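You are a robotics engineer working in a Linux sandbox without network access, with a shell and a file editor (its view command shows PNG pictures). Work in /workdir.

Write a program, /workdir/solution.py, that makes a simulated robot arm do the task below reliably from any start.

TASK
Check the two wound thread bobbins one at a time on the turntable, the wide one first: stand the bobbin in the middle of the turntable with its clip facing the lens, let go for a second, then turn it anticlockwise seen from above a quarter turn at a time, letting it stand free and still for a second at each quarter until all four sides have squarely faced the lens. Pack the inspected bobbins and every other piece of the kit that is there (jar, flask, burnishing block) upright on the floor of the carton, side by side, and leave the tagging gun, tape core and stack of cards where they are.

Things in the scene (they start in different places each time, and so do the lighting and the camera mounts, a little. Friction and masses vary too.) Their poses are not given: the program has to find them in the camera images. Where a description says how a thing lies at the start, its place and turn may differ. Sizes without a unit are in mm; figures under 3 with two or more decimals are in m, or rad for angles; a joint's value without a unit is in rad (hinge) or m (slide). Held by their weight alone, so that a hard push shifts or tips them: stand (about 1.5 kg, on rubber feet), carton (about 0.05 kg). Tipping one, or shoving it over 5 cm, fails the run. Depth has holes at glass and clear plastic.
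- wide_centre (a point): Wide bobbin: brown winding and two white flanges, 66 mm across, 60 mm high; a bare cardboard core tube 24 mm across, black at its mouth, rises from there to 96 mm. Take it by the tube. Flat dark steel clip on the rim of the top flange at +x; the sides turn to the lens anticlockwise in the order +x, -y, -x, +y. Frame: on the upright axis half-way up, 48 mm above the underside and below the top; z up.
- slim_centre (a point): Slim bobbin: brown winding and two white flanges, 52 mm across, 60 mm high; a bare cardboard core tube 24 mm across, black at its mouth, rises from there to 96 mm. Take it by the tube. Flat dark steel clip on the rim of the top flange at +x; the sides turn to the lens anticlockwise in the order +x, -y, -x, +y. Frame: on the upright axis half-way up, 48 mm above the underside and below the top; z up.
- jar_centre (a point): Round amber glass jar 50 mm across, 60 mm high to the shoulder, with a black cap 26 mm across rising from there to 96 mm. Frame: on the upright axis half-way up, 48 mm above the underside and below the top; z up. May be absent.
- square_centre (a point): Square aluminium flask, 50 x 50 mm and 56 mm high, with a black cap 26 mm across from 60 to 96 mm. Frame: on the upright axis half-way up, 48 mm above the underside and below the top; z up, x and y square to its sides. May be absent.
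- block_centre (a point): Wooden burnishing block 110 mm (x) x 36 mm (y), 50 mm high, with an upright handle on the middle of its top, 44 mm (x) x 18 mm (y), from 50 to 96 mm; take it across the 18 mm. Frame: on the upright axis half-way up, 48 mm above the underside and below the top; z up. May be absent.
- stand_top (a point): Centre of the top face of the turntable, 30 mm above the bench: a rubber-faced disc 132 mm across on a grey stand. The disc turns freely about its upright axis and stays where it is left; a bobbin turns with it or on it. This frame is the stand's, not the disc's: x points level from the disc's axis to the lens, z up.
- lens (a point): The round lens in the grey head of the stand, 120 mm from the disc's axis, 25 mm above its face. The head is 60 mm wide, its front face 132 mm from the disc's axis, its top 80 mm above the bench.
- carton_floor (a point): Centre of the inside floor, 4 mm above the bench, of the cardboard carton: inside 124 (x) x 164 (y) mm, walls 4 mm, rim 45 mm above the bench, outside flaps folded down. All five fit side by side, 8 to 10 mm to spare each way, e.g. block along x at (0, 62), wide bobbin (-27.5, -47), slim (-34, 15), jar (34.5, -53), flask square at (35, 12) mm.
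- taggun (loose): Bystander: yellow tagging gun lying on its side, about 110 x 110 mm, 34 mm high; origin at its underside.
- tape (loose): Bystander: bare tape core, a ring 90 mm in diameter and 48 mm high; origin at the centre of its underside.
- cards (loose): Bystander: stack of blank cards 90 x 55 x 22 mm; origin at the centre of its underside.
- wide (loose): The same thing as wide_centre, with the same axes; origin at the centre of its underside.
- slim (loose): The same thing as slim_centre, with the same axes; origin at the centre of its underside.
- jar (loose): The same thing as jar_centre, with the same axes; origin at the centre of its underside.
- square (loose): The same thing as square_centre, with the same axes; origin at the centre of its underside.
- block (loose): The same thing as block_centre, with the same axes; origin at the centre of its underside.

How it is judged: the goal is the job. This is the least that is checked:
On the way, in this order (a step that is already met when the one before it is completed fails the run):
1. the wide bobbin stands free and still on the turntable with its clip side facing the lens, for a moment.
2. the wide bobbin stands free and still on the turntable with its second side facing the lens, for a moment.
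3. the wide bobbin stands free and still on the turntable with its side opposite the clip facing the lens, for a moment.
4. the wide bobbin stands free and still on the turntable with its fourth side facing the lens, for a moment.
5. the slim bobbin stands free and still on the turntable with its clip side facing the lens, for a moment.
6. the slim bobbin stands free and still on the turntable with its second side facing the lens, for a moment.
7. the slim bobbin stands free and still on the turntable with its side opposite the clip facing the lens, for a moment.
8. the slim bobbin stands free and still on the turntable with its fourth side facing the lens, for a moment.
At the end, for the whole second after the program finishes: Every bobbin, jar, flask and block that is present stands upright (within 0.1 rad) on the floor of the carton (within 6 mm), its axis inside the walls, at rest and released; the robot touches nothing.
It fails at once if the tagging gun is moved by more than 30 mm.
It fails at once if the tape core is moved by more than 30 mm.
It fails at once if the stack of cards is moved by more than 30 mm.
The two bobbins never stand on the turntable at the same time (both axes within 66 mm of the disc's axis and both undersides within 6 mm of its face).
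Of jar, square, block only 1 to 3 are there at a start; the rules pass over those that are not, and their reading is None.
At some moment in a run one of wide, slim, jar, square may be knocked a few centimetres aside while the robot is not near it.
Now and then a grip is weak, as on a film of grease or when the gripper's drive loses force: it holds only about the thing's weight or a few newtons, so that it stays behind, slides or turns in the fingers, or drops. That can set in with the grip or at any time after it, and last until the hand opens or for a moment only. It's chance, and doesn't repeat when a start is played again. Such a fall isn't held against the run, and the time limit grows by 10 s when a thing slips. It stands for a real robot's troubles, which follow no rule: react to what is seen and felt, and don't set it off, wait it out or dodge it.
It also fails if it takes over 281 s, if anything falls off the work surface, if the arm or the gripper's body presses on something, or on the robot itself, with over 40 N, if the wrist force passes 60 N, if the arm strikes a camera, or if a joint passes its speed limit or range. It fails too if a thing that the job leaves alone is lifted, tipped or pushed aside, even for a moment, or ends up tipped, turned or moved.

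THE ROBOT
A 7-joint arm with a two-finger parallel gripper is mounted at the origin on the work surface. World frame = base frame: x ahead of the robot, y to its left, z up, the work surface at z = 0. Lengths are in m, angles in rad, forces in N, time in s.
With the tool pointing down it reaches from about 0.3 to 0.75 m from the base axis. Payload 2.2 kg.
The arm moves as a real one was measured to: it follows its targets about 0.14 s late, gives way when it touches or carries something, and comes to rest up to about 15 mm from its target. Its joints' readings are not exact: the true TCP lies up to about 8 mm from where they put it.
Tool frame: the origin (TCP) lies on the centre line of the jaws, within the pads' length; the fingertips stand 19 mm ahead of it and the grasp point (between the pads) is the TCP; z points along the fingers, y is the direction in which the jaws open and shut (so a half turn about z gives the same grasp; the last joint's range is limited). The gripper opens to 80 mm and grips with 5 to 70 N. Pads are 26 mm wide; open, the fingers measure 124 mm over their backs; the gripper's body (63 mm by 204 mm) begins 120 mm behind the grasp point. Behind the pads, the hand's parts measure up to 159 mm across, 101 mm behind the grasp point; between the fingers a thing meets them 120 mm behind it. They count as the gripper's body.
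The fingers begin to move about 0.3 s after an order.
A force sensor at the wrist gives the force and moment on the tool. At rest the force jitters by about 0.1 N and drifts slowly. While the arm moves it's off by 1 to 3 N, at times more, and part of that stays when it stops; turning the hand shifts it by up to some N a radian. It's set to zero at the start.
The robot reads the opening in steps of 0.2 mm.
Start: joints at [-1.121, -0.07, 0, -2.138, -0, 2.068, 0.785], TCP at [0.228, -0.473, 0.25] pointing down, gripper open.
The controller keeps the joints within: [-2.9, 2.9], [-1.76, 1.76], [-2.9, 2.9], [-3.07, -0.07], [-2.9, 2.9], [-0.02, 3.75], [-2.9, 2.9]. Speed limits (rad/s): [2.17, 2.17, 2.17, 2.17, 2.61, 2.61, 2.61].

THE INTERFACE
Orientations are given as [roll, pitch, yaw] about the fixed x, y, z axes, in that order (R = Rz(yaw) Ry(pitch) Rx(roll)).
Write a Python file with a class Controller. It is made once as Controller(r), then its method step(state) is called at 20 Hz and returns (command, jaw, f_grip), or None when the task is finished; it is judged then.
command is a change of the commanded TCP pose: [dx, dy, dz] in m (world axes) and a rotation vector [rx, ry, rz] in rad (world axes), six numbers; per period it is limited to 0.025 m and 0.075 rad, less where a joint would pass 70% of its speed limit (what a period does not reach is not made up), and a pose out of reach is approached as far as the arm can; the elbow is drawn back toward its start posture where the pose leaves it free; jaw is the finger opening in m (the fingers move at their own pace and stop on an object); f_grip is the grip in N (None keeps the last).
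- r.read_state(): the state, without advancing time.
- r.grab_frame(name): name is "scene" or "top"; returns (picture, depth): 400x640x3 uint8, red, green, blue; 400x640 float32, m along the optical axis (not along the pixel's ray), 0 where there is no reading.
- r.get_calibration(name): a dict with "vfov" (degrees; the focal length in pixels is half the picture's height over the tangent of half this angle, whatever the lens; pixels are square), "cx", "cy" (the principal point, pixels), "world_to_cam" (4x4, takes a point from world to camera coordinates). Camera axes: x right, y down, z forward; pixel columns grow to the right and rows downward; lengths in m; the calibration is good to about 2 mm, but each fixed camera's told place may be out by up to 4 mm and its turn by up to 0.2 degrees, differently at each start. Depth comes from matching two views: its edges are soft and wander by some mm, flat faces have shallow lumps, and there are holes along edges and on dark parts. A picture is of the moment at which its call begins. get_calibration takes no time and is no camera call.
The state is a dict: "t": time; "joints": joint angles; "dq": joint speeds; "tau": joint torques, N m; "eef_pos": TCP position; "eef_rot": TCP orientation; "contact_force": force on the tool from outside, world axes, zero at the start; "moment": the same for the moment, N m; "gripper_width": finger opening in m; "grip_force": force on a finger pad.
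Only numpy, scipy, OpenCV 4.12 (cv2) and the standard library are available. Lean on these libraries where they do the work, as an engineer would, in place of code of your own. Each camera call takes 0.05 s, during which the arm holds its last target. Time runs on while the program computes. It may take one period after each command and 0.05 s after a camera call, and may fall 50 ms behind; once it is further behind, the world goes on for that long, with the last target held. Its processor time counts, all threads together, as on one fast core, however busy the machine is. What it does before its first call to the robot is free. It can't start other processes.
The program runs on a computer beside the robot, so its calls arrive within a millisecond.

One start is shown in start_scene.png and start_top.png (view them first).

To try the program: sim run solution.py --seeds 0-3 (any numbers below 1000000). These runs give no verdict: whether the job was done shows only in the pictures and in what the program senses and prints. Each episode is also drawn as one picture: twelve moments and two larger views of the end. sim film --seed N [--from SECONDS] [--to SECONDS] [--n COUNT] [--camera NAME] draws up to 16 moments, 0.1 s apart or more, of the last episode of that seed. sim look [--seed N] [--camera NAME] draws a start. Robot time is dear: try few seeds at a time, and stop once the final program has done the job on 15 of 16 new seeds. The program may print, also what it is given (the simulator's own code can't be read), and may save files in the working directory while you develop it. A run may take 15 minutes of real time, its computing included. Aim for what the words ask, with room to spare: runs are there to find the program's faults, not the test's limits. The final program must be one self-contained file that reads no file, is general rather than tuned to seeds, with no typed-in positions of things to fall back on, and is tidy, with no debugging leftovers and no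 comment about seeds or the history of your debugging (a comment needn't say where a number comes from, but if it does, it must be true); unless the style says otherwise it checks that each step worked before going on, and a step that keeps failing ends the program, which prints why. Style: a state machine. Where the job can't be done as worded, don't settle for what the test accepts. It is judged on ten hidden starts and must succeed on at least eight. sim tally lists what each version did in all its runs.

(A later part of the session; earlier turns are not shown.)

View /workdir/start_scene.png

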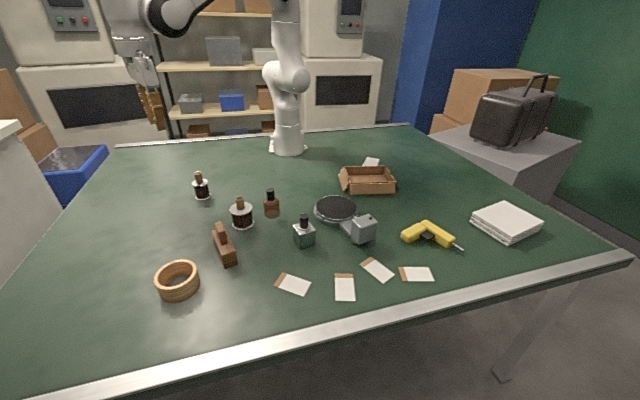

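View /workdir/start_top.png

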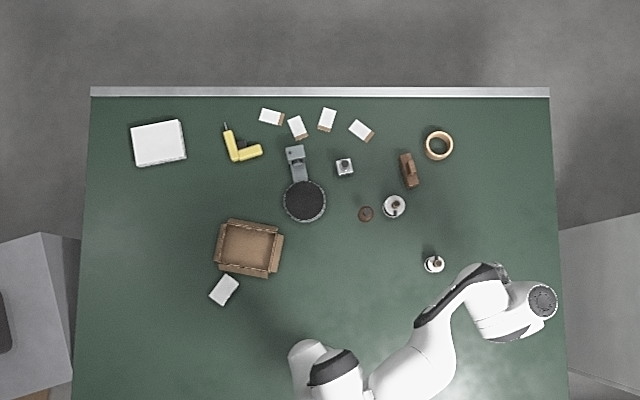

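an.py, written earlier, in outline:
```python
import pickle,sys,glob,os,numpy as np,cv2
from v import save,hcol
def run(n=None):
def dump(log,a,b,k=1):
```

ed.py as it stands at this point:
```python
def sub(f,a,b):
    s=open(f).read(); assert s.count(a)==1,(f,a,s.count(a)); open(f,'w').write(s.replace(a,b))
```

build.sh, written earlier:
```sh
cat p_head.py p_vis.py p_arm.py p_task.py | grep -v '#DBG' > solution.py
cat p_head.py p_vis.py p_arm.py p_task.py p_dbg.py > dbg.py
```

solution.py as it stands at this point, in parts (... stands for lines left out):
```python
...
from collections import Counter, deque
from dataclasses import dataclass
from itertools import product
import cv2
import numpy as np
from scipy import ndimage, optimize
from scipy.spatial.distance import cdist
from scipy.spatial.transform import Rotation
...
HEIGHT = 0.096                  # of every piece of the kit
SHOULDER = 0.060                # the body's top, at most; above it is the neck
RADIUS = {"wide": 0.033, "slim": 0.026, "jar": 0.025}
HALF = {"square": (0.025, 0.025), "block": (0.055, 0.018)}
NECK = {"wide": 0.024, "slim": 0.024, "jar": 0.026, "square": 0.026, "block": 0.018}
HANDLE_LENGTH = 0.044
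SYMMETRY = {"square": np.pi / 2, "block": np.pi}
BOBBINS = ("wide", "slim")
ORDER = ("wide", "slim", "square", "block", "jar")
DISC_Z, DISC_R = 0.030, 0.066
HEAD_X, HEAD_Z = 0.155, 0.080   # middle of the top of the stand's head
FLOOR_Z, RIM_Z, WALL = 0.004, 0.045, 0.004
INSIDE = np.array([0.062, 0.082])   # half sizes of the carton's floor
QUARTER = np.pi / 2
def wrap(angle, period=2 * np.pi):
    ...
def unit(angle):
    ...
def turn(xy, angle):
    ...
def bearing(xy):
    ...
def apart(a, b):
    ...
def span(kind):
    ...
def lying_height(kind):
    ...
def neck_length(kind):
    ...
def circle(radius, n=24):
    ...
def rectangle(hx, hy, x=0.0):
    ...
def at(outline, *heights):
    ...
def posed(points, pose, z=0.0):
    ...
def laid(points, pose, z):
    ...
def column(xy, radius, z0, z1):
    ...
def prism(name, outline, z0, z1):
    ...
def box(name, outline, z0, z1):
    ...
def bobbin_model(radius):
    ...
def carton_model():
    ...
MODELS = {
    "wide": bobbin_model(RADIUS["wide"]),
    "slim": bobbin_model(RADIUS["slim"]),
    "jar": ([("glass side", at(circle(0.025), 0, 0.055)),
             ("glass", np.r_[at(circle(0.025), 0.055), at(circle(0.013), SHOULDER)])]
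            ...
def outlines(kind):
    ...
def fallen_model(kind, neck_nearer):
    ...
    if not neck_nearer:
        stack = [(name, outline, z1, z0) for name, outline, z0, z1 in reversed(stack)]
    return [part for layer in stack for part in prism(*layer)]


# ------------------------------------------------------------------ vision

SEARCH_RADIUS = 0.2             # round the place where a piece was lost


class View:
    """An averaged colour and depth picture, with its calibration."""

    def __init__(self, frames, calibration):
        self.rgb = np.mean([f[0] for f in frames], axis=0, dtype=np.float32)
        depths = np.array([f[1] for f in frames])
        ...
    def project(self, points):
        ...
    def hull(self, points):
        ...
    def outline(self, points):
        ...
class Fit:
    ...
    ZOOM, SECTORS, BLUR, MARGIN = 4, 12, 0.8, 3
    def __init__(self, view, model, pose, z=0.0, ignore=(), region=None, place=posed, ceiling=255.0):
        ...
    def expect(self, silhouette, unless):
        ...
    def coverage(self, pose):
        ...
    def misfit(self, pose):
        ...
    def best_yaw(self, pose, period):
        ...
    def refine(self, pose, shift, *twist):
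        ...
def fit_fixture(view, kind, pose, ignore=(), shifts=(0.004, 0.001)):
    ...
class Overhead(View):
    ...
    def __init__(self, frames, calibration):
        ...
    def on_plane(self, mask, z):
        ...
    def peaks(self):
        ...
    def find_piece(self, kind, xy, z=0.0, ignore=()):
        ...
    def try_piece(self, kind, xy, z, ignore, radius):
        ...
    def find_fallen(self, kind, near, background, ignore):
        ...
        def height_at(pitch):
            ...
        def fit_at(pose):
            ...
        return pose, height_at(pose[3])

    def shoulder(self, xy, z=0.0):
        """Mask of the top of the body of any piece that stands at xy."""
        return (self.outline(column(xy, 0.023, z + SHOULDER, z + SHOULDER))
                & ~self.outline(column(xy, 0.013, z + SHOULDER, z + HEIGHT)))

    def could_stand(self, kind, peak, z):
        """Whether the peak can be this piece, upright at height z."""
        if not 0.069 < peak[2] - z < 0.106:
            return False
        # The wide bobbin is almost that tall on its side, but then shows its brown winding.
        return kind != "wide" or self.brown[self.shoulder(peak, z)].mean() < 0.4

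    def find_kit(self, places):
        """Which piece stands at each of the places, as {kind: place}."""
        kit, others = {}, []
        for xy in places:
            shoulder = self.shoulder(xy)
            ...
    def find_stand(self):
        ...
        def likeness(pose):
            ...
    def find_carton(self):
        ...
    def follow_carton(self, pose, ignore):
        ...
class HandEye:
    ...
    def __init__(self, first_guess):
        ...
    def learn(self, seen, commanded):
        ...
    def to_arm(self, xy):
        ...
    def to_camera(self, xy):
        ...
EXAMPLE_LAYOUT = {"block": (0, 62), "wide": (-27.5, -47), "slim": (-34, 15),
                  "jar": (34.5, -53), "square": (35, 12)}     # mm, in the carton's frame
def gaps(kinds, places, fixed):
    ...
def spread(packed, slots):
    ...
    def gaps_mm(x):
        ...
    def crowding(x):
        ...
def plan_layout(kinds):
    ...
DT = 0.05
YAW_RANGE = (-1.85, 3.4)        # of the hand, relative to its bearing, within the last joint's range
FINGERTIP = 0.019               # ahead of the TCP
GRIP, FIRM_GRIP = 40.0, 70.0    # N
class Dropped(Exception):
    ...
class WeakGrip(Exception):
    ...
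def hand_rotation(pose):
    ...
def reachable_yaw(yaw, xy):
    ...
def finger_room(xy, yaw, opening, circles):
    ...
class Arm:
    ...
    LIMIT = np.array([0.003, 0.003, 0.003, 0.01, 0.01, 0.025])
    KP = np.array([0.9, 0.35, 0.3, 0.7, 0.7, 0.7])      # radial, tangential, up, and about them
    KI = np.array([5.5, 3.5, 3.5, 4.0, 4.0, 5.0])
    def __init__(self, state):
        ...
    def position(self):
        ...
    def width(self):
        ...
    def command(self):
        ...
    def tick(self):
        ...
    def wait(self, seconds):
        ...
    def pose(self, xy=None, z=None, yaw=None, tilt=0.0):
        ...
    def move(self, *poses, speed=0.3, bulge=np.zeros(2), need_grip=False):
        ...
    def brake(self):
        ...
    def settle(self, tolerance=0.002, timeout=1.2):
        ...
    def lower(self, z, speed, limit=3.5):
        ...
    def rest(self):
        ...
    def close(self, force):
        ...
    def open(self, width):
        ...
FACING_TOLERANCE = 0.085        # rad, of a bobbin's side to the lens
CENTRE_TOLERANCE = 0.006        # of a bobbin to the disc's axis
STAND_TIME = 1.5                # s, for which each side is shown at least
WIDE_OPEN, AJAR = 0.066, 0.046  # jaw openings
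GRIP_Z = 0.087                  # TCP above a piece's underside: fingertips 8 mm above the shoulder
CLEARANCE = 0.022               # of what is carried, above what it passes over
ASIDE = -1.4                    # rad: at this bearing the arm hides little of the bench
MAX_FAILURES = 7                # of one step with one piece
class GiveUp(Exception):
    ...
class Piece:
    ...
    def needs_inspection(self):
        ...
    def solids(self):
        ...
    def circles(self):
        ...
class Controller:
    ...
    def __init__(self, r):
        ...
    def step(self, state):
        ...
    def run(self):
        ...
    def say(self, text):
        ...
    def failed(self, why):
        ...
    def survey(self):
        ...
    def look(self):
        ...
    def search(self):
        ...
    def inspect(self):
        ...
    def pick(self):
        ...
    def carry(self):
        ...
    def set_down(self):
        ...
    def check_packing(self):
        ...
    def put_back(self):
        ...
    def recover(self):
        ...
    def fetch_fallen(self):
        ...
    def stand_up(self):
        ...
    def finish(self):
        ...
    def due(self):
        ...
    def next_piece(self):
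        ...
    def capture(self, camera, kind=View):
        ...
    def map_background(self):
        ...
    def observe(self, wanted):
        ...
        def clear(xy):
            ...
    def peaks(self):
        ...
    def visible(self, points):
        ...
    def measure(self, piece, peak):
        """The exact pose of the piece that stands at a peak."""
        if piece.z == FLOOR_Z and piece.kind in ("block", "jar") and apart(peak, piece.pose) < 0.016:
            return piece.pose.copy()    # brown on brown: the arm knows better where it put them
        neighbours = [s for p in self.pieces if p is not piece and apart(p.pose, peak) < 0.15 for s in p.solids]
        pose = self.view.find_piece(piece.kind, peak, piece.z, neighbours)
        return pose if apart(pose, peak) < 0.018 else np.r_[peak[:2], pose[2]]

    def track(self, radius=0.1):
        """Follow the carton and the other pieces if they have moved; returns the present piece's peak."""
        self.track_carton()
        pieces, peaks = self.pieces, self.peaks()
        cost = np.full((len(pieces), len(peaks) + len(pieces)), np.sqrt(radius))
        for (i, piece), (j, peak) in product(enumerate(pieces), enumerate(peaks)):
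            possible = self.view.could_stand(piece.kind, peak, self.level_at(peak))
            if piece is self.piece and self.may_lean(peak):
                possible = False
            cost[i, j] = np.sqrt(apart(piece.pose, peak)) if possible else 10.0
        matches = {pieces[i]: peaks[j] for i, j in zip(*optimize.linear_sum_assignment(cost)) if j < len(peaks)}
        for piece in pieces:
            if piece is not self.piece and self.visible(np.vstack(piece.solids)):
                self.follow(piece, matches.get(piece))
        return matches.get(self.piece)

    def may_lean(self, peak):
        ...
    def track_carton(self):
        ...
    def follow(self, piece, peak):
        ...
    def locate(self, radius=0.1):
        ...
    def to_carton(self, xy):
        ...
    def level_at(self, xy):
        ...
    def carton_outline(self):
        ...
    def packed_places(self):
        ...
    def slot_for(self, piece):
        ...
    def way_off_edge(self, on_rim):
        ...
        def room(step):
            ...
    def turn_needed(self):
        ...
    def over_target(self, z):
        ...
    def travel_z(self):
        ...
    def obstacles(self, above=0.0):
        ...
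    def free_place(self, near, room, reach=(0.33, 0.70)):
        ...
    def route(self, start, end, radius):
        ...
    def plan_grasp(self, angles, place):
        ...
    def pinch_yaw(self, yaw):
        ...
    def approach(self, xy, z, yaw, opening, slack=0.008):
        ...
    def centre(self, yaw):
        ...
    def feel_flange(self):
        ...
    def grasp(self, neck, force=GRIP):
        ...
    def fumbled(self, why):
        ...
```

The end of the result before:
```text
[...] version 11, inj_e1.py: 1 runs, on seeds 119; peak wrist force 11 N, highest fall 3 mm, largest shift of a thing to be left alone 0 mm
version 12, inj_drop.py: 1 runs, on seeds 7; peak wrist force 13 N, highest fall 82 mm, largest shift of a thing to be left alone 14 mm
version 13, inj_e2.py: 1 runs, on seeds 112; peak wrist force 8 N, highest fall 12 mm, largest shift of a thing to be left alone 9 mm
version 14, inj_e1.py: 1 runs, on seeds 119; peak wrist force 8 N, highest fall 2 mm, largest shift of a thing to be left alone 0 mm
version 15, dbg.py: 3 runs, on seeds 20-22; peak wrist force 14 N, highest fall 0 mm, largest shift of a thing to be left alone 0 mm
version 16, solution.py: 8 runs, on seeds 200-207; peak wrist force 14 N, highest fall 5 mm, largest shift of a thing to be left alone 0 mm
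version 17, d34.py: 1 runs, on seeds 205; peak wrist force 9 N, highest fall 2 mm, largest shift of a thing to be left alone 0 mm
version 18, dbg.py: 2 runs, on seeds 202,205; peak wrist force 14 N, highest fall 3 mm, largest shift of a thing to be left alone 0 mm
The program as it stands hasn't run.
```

```bash
cd /workdir && sed -n 268,385p p_task.py
```

```bash
cd /workdir && cat > t12.py <<'E'
from an import *
from solution import *
np.set_printoptions(precision=1,suppress=True,linewidth=200)
tiles=[]
for f in sorted(glob.glob('data/run_*.pkl'),key=os.path.getmtime)[-22:]:
    log,fr,ev=pickle.load(open(f,'rb'))
    for t,e in ev:
        if isinstance(e,str) and 'loc square True z0.004' in e: print(f[9:14],round(t,1),e)
E
OMP_NUM_THREADS=1 python3 t12.py; cat v.py
```

```text
        here = self.hand_eye.to_camera(arm.goal)
        places = [piece.pose[:2].copy(), self.target[:2], self.free_place(here, span(piece.kind) + 0.02)]
        place = min(places, key=lambda xy: apart(xy, here))
        if place is not places[1]:
            piece.pose[2] += arm.goal[3] - self.target[2]
            self.target = np.r_[place, arm.goal[3]]
        yield from arm.move(self.over_target(arm.goal[2]), speed=0.2)
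        return self.set_down

    def recover(self):
        """The piece has left the fingers: stop, open them and look for it."""
        arm, piece = self.arm, self.piece
        self.failed("slipped out of the fingers")
        piece.pose[:2], piece.anchor = self.hand_eye.to_camera(arm.position), None
        yield from arm.brake()
        yield from arm.open(AJAR)
        self.free_since = arm.state["t"]
        return self.look

    def fetch_fallen(self):
        """Take the toppled piece by its neck, from above, to a place with room to tilt the hand."""
        arm, piece = self.arm, self.piece
        pose, z = self.fallen
        self.say(f"{piece.kind}: has toppled; standing it up")
        self.say(f"  fallen {pose.round(3)} {z:.3f}")  #DBG
        neck = laid(np.array([[0, 0, 0.083]]), pose, z)[0]
        if not 0.235 < np.hypot(*neck[:2]) < 0.79:
            raise GiveUp(f"the {piece.kind} has rolled out of reach")
        place = self.free_place(neck, 0.125, reach=(0.39, 0.62))
        final_yaw = bearing(place) + QUARTER
        yaws = pose[2] + np.pi * np.arange(-3, 4)
        yaw = min(yaws, key=lambda y: abs(y - bearing(neck) - QUARTER + 0.3))
        width = neck_length(piece.kind)
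        for other in self.pieces:
            room = finger_room(neck, yaw, width + 0.020, np.array(other.circles))
            if other is not piece and not piece.in_the_way and room < (0.008 if self.fumbles else 0.0):
                self.failed(f"the {other.kind} is in the way")
                other.in_the_way, other.packed, other.anchor, self.fumbles = True, False, None, 0
                return self.next_piece()
        xy, z = self.hand_eye.to_arm(neck), max(neck[2], FINGERTIP + 0.006)
        opening = width + (0.036 if finger_room(neck, yaw, width + 0.020, self.obstacles()) > 0 else 0.020)
        reached = yield from self.approach(xy, z, yaw, opening, slack=0.028 if self.fumbles else 0.010)
        if not reached or not (yield from self.grasp(width, FIRM_GRIP)):
            return self.search
        bulge, height = self.route(neck, place, 0.085)
        hangs = 0.083 * max(np.sin(pose[3]), 0.2) + lying_height(piece.kind) * np.cos(pose[3])
        z = max(height + hangs + self.z_error, arm.position[2] + 0.030)
        yield from arm.move(arm.pose(z=z), arm.pose(self.hand_eye.to_arm(place), z, final_yaw),
                            speed=0.2, bulge=bulge)
        self.target = np.r_[place, final_yaw]
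        pose[2] += final_yaw - yaw
        return self.stand_up

    def stand_up(self):
        """Lay the piece down, grip it anew with the hand tilted to its neck's end, and swing it upright."""
        arm, piece = self.arm, self.piece
        (_, _, heading, pitch), _ = self.fallen
        side = np.sign(np.cos(heading - arm.goal[3]))   # the tilt's sign that leans the hand to the neck's end
        first_tilt, width = 0.6, neck_length(piece.kind)
        if pitch < first_tilt:
            lying = max(lying_height(piece.kind) + 0.004, 0.029) + self.z_error
            yield from arm.move(arm.pose(z=lying + 0.030, tilt=side * pitch))
            yield from arm.lower(lying - 0.012, speed=0.04)
            yield from arm.open(width + 0.014)
            outward = arm.goal[:2] + 0.004 * unit(heading)
            yield from arm.move(arm.pose(outward, lying + 0.002, tilt=side * pitch),
                                arm.pose(outward, lying + 0.002, tilt=side * first_tilt))
            yield from arm.settle(tolerance=0.003, timeout=0.4)
            if not (yield from self.grasp(width, FIRM_GRIP)):
                return self.search
            pitch = first_tilt
        last_tilt, z = side * (pitch - QUARTER), HEIGHT + 0.020 + self.z_error
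        yield from arm.move(arm.pose(z=z, tilt=arm.goal[4]), arm.pose(z=z, tilt=last_tilt))
        yield from arm.wait(0.3)
        yield from arm.lower(0.065 + self.z_error, speed=0.035)
        yield from arm.open(width + 0.028)
        piece.pose[:2], piece.z = self.target[:2], 0.0
        away = 0.06 * np.sin(last_tilt) * unit(arm.goal[3])
        yield from arm.move(arm.pose(arm.goal[:2] + away, arm.goal[2] + 0.075, tilt=last_tilt))
        return self.look

    def finish(self):
        """Make sure that everything still stands in the carton."""
        yield from self.observe([self.carton_outline()])
        self.track()
        if not all(piece.packed for piece in self.pieces):
            return self.next_piece()
        self.say("done")
        return None

    def due(self):
        """The piece to deal with: one in the way, one out of place in the carton, or the next in order."""
        unpacked = [p for p in self.pieces if not p.packed]
        return min(unpacked, key=lambda p: (not p.in_the_way, p.z != FLOOR_Z), default=None)

    def next_piece(self):
        self.piece = self.due()
        return self.look if self.piece else self.finish

    # ---- seeing

    def capture(self, camera, kind=View):
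        frames = [self.robot.grab_frame(camera) for _ in range(2)]
        return kind(frames, self.robot.get_calibration(camera))

    def map_background(self):
        """Remember what is on the bench besides the kit."""
        view = self.view
        kit = np.any([view.outline(points) for piece in self.pieces for points in piece.solids], axis=0)
        heights = np.where(ndimage.binary_dilation(kit, iterations=5) | ~view.area, 0, view.height)
        self.background = ndimage.maximum_filter(heights, 5)
        things = ndimage.binary_opening(heights > 0.014, iterations=1)
        things[1::2], things[:, 1::2] = False, False
        self.clutter = np.c_[view.xy[things], np.full(things.sum(), 0.006), np.minimum(heights[things] + 0.01, 0.05)]

    def observe(self, wanted):
        """Take the arm to a nearby place where it hides none of the wanted solids, and take a picture."""
        arm = self.arm
```

```text
30166 149.4   loc square True z0.004 d [ 1.8 -0.6] -0.7deg off [1.3 8. ] tg [ 2.5 -0.4] oa 0.4 yaw 0.14 dz -2.6 carton [373.6 274.7 242.4]
30232 199.2   loc square True z0.004 d [ 2.4 -0.8] 0.9deg off [-5.9 -2.3] tg [ 3.3 -1. ] oa 0.0 yaw -0.12 dz 3.3 carton [ 540.3  377.3 -203.4]
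30247 166.7   loc square True z0.004 d [ 2.7 -2.2] 3.0deg off [-1.2  5.8] tg [ 3.4 -2.7] oa 0.1 yaw -0.77 dz 1.7 carton [540.6 354.7 172. ]
30247 175.6   loc square True z0.004 d [-1.  -1.5] -1.0deg off [2.5 5.1] tg [-0.9 -1.8] oa -0.6 yaw 0.05 dz -1.3 carton [540.6 354.7 172.5]
34805 160.2   loc square True z0.004 d [11.8 11.4] 3.9deg off [-11.6  -7.6] tg [12.6 11.5] oa -0.7 yaw 0.71 dz 1.8 carton [513.6 323.  170.6]
34805 176.7   loc square True z0.004 d [-6.5  1.9] -3.0deg off [6.6 2. ] tg [-5.2  1.3] oa 0.1 yaw -0.72 dz 0.5 carton [514.5 325.4 171.1]
34955 210.0   loc square True z0.004 d [-1.1 -1.4] -1.0deg off [1.4 0.1] tg [-0.8 -1.7] oa 0.1 yaw -0.75 dz -0.3 carton [ 495.5  302.3 -203.8]
34955 231.2   loc square True z0.004 d [-3.5 -9.4] -2.0deg carton [ 495.5  302.4 -203.6]
34955 244.8   loc square True z0.004 d [-0.5 -0.4] -1.1deg off [ 0.8 -0.9] tg [ 0.1 -0. ] oa 1.2 yaw 2.52 dz -2.3 carton [ 495.6  302.4 -203.4]
import pickle,numpy as np,cv2
def load(i): return pickle.load(open(f'data/s{i}.pkl','rb'))
def cloud(dep,cal):
    f=200/np.tan(np.radians(cal['vfov'])/2); v,u=np.mgrid[:400,:640]
    P=np.stack([(u-cal['cx'])/f*dep,(v-cal['cy'])/f*dep,dep],-1)
    T=np.linalg.inv(cal['world_to_cam']); return P@T[:3,:3].T+T[:3,3]
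def avg(fr):
    im=np.mean([f[0] for f in fr],0); D=np.array([f[1] for f in fr]); n=(D>0).sum(0)
    return im, D.sum(0)/np.maximum(n,1)
def save(n,im): cv2.imwrite(n,np.clip(im,0,255).astype(np.uint8)[...,::-1])
def hcol(z,valid):
    c=cv2.applyColorMap(np.clip((z+.01)/.12*255,0,255).astype(np.uint8),cv2.COLORMAP_TURBO)[...,::-1].copy(); c[~valid]=0; return c
if __name__=='__main__':
    save('o1.png',np.vstack([np.hstack([avg(load(i+j)['top'])[0][80:360,100:560] for j in range(2)]) for i in (0,2,4,6)]))
    d=load(0)
    for n,sl in(('top',np.s_[120:300,200:470]),('scene',np.s_[140:320,140:410])):
        im,dep=avg(d[n]); P=cloud(dep,d[n+'_cal']); P1=cloud(d[n][0][1],d[n+'_cal'])
        up=lambda x:cv2.resize(x[sl].astype(np.float32),None,fx=3,fy=3,interpolation=cv2.INTER_NEAREST)
        save(f'o_{n}.png',np.vstack([np.hstack([up(d[n][0][0]),up(im)]),np.hstack([up(hcol(P1[...,2],d[n][0][1]>0)),up(hcol(P[...,2],dep>0))])]))
        print(np.linalg.inv(d[n+'_cal']['world_to_cam'])[:3,3])
```

```bash
cd /workdir && cat > t13.py <<'E'
from an import *
from solution import *
import solution as S
np.set_printoptions(precision=1,suppress=True,linewidth=200)
tiles=[]
for n in ['30166','30232','30247','34805','34955']:
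    log,fr,ev=run(n)
    for t,e in ev:
        if isinstance(e,tuple):
            ps=[Piece(k,p,z) for k,p,z,_ in e[5]]
            sq=[p for p in ps if p.kind=='square' and p.z==FLOOR_Z]
            if not sq: continue
            sq=sq[0]; f=fr[e[1]]; V=Overhead([f[2:4]],f[4])
            if V.robot[V.outline(np.vstack(sq.solids))].any(): continue
            pk=min(V.peaks(),key=lambda q:apart(q,sq.pose))
            nb=[s for p in ps if p is not sq and apart(p.pose,pk)<.15 for s in p.solids]
            po=V.find_piece('square',pk,FLOOR_Z,nb)
            print(n,round(t,1),e[2],'state',sq.pose[:2]*1e3,'peak',pk*1e3,'fit',po[:2]*1e3,np.degrees(wrap(po[2]-e[4][2],QUARTER)).round(1))
            c=V.project(np.array([[*pk[:2],.05]]))[0].astype(int); Z=6
            im=cv2.resize(f[2][c[1]-25:c[1]+25,c[0]-25:c[0]+25],None,fx=Z,fy=Z,interpolation=cv2.INTER_CUBIC)
            for pts in (at(rectangle(.025,.025),.056),at(circle(.013),.096)):
                uv=(V.project(posed(pts,po,FLOOR_Z))-c+25.5)*Z
                cv2.polylines(im,[uv.astype(np.int32)],True,(255,0,0))
            cv2.putText(im,f'{n} {t:.0f}',(2,12),0,.45,(0,255,0)); tiles.append(im)
tiles+=[tiles[0]*0]*(-len(tiles)%5)
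save('o1.png',np.vstack([np.hstack(tiles[i:i+5]) for i in range(0,len(tiles),5)]))
E
OMP_NUM_THREADS=1 python3 t13.py
```

View /workdir/o1.png

```text
30166 149.4 square state [401.7 293.1] peak [404.3 291.7  95.9] fit [401.7 293.1] -0.7
30166 150.1 block state [401.7 293.1] peak [404.1 288.6  96.8] fit [401.7 293. ] -0.7
30166 169.9 block state [401.7 293.1] peak [402.9 292.   96.2] fit [401.7 293.4] -1.6
30166 171.1 jar state [401.7 293.1] peak [402.7 290.3  97.3] fit [401.8 293.2] -1.0
30166 189.1 jar state [401.7 293.1] peak [403.5 291.4  96.4] fit [401.6 293.4] -1.5
30232 199.2 square state [582.2 413.7] peak [582.4 409.6  99. ] fit [582.3 413.7] 1.1
30232 199.9 jar state [582.2 413.7] peak [582.2 411.9  98.6] fit [582.4 413.6] 0.9
30232 216.7 jar state [582.2 413.7] peak [580.4 409.8  98.3] fit [582.5 413.9] 0.5
30247 166.7 square state [571.4 364.8] peak [566.6 354.8  98. ] fit [571.4 364.8] 3.0
30247 175.6 square state [567.3 365.7] peak [563.4 359.4  97.1] fit [567.3 365.6] -1.2
30247 176.3 block state [567.3 365.7] peak [562.  357.3  98.7] fit [566.7 365.4] -1.4
30247 194.6 block state [567.3 365.7] peak [562.9 356.4  94.5] fit [567.2 366.1] -0.6
30247 195.3 jar state [567.3 365.7] peak [564.4 358.9  96. ] fit [566.8 366. ] -0.0
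30247 213.9 jar state [567.3 365.7] peak [561.4 357.6  99. ] fit [567.4 366. ] -0.4
34805 160.2 square state [548.1 383.6] peak [538.3 370.9  88.6] fit [548.1 383.6] 3.9
34805 176.7 square state [530.4 373.3] peak [531.8 370.7  88.6] fit [530.4 373.3] -3.0
34805 177.5 jar state [530.4 373.3] peak [529.9 370.   90.9] fit [530.7 373.4] -1.4
34805 195.1 jar state [530.4 373.3] peak [528.1 373.2  89.9] fit [530.6 373.6] -1.8
34955 210.0 square state [529.7 307.6] peak [531.3 309.3  93.6] fit [529.6 307.6] -0.9
34955 210.7 block state [529.7 307.6] peak [532.3 305.8  93.5] fit [529.6 307.6] -0.8
34955 229.9 block state [529.7 307.6] peak [531.  306.9  93.4] fit [530.2 308.4] -3.6
34955 231.2 square state [530.1 308.4] peak [534.1 309.8  93.9] fit [530.1 308.4] -1.0
34955 244.8 square state [530.7 309.2] peak [533.5 309.2  93.7] fit [530.7 309.2] -1.1
```

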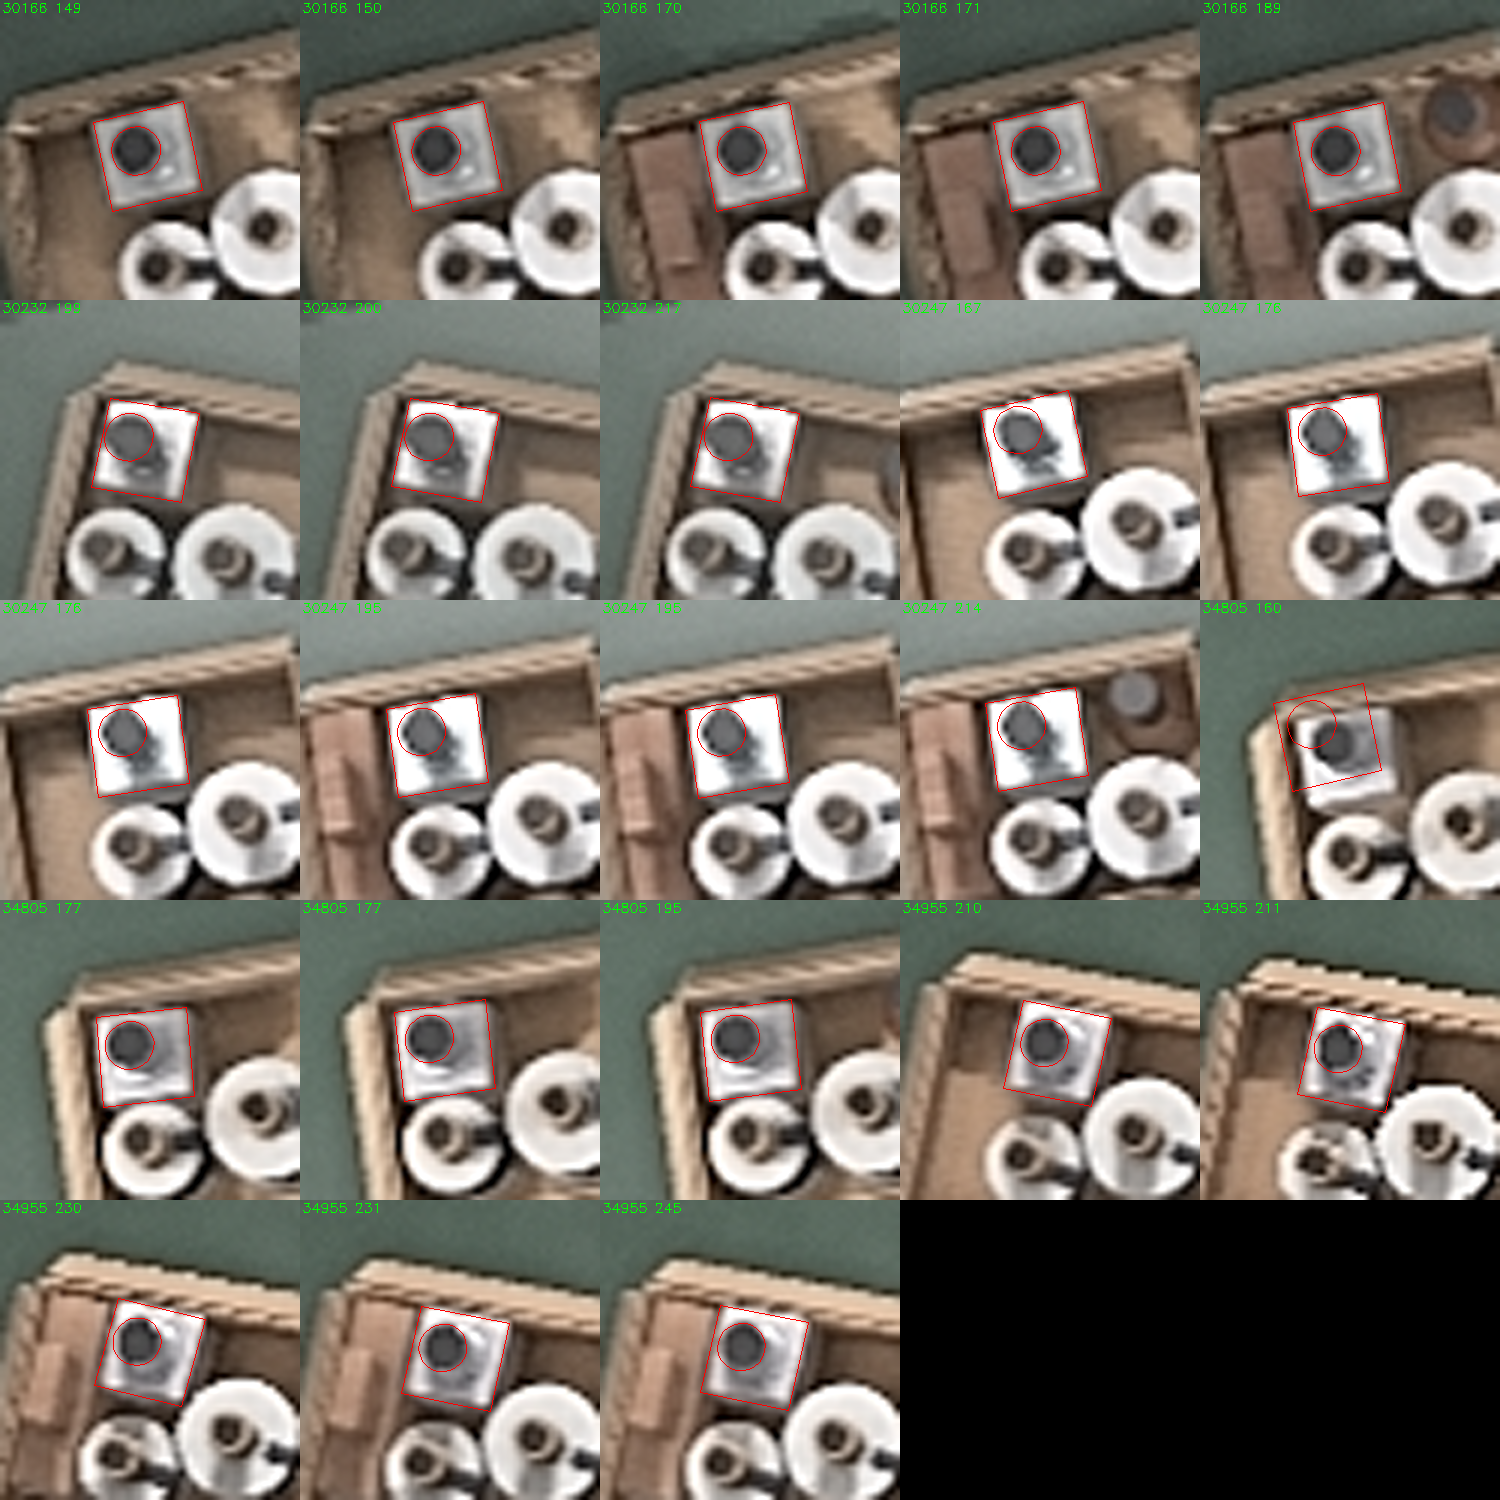

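```bash
cd /workdir && cat > t14.py <<'E'
from an import *
from solution import *
np.set_printoptions(precision=1,suppress=True,linewidth=200)
from collections import defaultdict
R=defaultdict(list)
for fn in sorted(glob.glob('data/run_*.pkl'),key=os.path.getmtime)[-24:]:
    log,fr,ev=pickle.load(open(fn,'rb'))
    for t,e in ev:
        if isinstance(e,tuple):
            try: ps=[Piece(k,p,z,packed=pk) for k,p,z,pk in e[5]]
            except Exception: break
            f=fr[e[1]]; V=None
            for p in ps:
                if not p.packed: continue
                V=V or Overhead([f[2:4]],f[4])
                if V.robot[V.outline(np.vstack(p.solids))].any(): continue
                pk=min(V.peaks(),key=lambda q:apart(q,p.pose))
                m=V.outline(column(p.pose,.012,HEIGHT+p.z,HEIGHT+p.z))
                r=(apart(pk,p.pose)*1e3,(pk[2]-p.z)*1e3,V.brown[V.shoulder(pk,p.z)].mean()*100,V.brown[V.shoulder(p.pose,p.z)].mean()*100,(V.height[m].max()-p.z)*1e3)
                R[p.kind].append(r)
                if r[0]>13 or (p.kind=='wide' and r[2]>30): print(fn[9:14],round(t,1),p.kind,np.array(r))
for k,r in R.items(): r=np.array(r); print(k,len(r),r.min(0),np.median(r,0),r.max(0))
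E
OMP_NUM_THREADS=1 python3 t14.py; grep -n -B3 -A6 "no longer" f1.txt
```

```text
34805 130.4 wide [10.4 94.2 33.7 12.8 94.2]
34805 142.3 wide [ 8.2 91.1 30.5 11.6 91.1]
34805 160.2 wide [ 9.3 92.7 32.6 10.5 92.7]
34805 176.7 wide [ 8.9 92.  32.5  6.9 92. ]
34805 177.5 wide [ 9.6 94.8 36.6  3.4 94.8]
wide 60 [ 1.  77.4  0.   0.  77.4] [ 4.6 88.4  0.   0.  88.4] [10.4 97.1 36.6 12.8 97.1]
slim 31 [ 5.2 83.6  1.1  0.  83.6] [ 7.7 88.7 18.   2.1 88.7] [11.9 95.1 63.  25.  95.1]
square 14 [ 1.4 85.9  0.   0.  85.9] [ 3.2 92.3  5.2  0.  92.3] [10.3 95.  14.6  5.  95. ]
block 6 [  7.2  85.8  97.8 100.   85.8] [  7.6  88.5  99.4 100.   88.3] [ 10.   90.2 100.  100.   90.2]
51-     115.9 s  slim: side 1 shown, -0.3 deg and 0.6 mm off
52-     124.2 s  slim: side 2 shown, -0.9 deg and 1.0 mm off
53-     132.5 s  slim: side 3 shown, -1.0 deg and 0.2 mm off
54:     140.9 s  slim: the wide is no longer where it was packed
55-     140.9 s  slim: side 4 shown, -0.4 deg and 0.6 mm off
56-     152.4 s  slim: packed
57-     167.9 s  wide: packed
58-     202.5 s  slim: has been moved by 3 mm
59-     202.9 s  square: moving it up to make room
60-     211.1 s  square: moving it up to make room
```

```bash
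cd /workdir && cat > e.py <<'E'
from ed import sub
sub('p_task.py','''        if piece.z == FLOOR_Z and piece.kind in ("block", "jar") and apart(peak, piece.pose) < 0.016:
            return piece.pose.copy()    # brown on brown: the arm knows better where it put them
        neighbours = [s for p in self.pieces if p is not piece and apart(p.pose, peak) < 0.15 for s in p.solids]
''','''        neighbours = [s for p in self.pieces if p is not piece and apart(p.pose, peak) < 0.15 for s in p.solids]
        if piece.z == FLOOR_Z and piece.kind not in BOBBINS and apart(peak, piece.pose) < PEAK_ERROR:
            if piece.kind != "square":
                return piece.pose.copy()    # brown on brown: the arm knows better where it put them
            # The flask mirrors what is round it, which misleads a wider search.
            return Fit(self.view, MODELS["square"], piece.pose, piece.z, neighbours).refine(piece.pose, 0.002, 0.04)[0]
''')
sub('p_task.py','''            possible = self.view.could_stand(piece.kind, peak, self.level_at(peak))
''','''            possible = self.view.could_stand(piece.kind, peak, self.level_at(peak), piece.pose)
''')
sub('p_vis.py','''    def could_stand(self, kind, peak, z):
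        """Whether the peak can be this piece, upright at height z."""
        if not 0.069 < peak[2] - z < 0.106:
            return False
        # The wide bobbin is almost that tall on its side, but then shows its brown winding.
        return kind != "wide" or self.brown[self.shoulder(peak, z)].mean() < 0.4
''','''    def could_stand(self, kind, peak, z, expected):
        """Whether the peak can be this piece, upright at height z."""
        if not 0.069 < peak[2] - z < 0.106:
            return False
        # The wide bobbin is almost that tall on its side, but then shows its brown winding.
        places = [xy for xy in (peak, expected) if apart(xy, peak) < PEAK_ERROR]
        return kind != "wide" or any(self.brown[self.shoulder(xy, z)].mean() < 0.4 for xy in places)
''')
sub('p_vis.py','''SEARCH_RADIUS = 0.2             # round the place where a piece was lost
''','''SEARCH_RADIUS = 0.2             # round the place where a piece was lost
PEAK_ERROR = 0.016              # how far a peak in the depth may lie from its piece's axis
''')
sub('p_task.py','''            return Fit(self.view, MODELS["square"], piece.pose, piece.z, neighbours).refine(piece.pose, 0.002, 0.04)[0]
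''','''            fit = Fit(self.view, MODELS["square"], piece.pose, piece.z, neighbours)
            return fit.refine(piece.pose, 0.002, 0.04)[0]
''')
E
python3 e.py && sh build.sh && awk 'length>118' solution.py; cat > t15.py <<'E'
from an import *
from solution import *
np.set_printoptions(precision=1,suppress=True,linewidth=200)
rng=np.random.default_rng(0)
for n in ['30166','30232','30247','34805','34955']:
    log,fr,ev=run(n)
    for t,e in ev:
        if isinstance(e,tuple):
            ps=[Piece(k,p,z) for k,p,z,_ in e[5]]
            sq=[p for p in ps if p.kind=='square' and p.z==FLOOR_Z]
            if not sq: continue
            sq=sq[0]; f=fr[e[1]]; V=Overhead([f[2:4]],f[4])
            if V.robot[V.outline(np.vstack(sq.solids))].any(): continue
            p0=sq.pose.copy()
            if n=='34805' and t<161: p0-=[.0118,.0114,.068]
            nb=[s for p in ps if p is not sq and apart(p.pose,p0)<.15 for s in p.solids]
            out=[]
            for d in [np.zeros(2),*circle(.004,4)]:
                s=p0+[*d,0.02]; out.append((Fit(V,MODELS['square'],s,FLOOR_Z,nb).refine(s,.002,.04)[0]-p0)[:2]*1e3)
            print(n,round(t),*out)
E
OMP_NUM_THREADS=1 python3 t15.py
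```

```text
30166 149 [ 0.2 -0. ] [ 0.  -0.2] [ 0.2 -0.1] [0.3 0.1] [-0.1 -0. ]
30166 150 [ 0.2 -0. ] [-0.1 -0.2] [ 0.1 -0. ] [0.4 0.1] [-0.  -0.1]
30166 170 [0.  0.2] [-0.2  0.3] [-0.2  0.3] [0.  0.4] [-0.1  0.5]
30166 171 [-0.1  0.3] [-0.1  0.3] [-0.1  0.3] [0.  0.4] [-0.1  0.3]
30166 189 [-0.1  0.3] [-0.2  0.2] [-0.1  0.2] [0.1 0.1] [-0.1  0.6]
30232 199 [ 0.2 -0.1] [0.5 0.4] [-0.2 -0. ] [0.4 0. ] [0.4 0.4]
30232 200 [ 0.2 -0.1] [0.5 0.4] [-0.4  0.1] [ 0.2 -0.1] [-0.2  0.3]
30232 217 [ 0.2 -0.1] [-0.1  0.3] [-0.2 -0. ] [ 0.2 -0. ] [-0.   0.4]
30247 167 [-0.9 -0.1] [-0.2 -0.1] [-0.2  0.2] [-0.7  0.1] [-0.1 -0.1]
30247 176 [-0.6 -0.1] [-0.1 -0.1] [0.4 0.1] [0.2 0.1] [-0.2  0.4]
30247 176 [-0.6 -0.1] [-0.7 -0.2] [0.1 0.3] [0.1 0.2] [-0.1  0.4]
30247 195 [0.2 0.5] [-0.1  0.4] [0.1 0.4] [-0.1  0.4] [-0.4  0.4]
30247 195 [0.2 0.5] [-0.1  0.4] [0.1 0.4] [-0.1  0.4] [-0.2  0.4]
30247 214 [-0.1  0.3] [0.1 0.4] [-0.1  0.1] [0.1 0.4] [-0.2  0.4]
34805 160 [ 1.8 -0.6] [2.3 0. ] [ 1.9 -0.9] [ 2.3 -0.3] [1.6 0.1]
34805 177 [0.2 0. ] [0.2 0.3] [ 0.4 -0. ] [0.3 0.2] [0.1 0.5]
34805 177 [0.2 0.2] [0.2 0.3] [ 0.4 -0.2] [0.3 0.2] [0.1 0.5]
34805 195 [0.2 0.1] [0.3 0.4] [ 0.4 -0.1] [ 0.4 -0. ] [0.2 0.7]
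34955 210 [ 0.5 -0.2] [ 0.1 -0.3] [ 0.3 -0.1] [ 0.  -0.2] [ 0.1 -0.3]
34955 211 [-0.1 -0. ] [-0.5 -0.2] [ 0.9 -0. ] [-0.1 -0.3] [-0. -0.]
34955 230 [0.2 1.1] [0.3 1.7] [0.4 1.5] [0.2 1. ] [0.2 1.1]
34955 231 [-0.1  0.4] [-0.1  0.2] [0.4 0.2] [0.7 0.3] [-0.2  0.3]
34955 245 [0.7 0.3] [0.8 0.8] [ 0.  -0.2] [ 0.2 -0.2] [ 0.2 -0.2]
```

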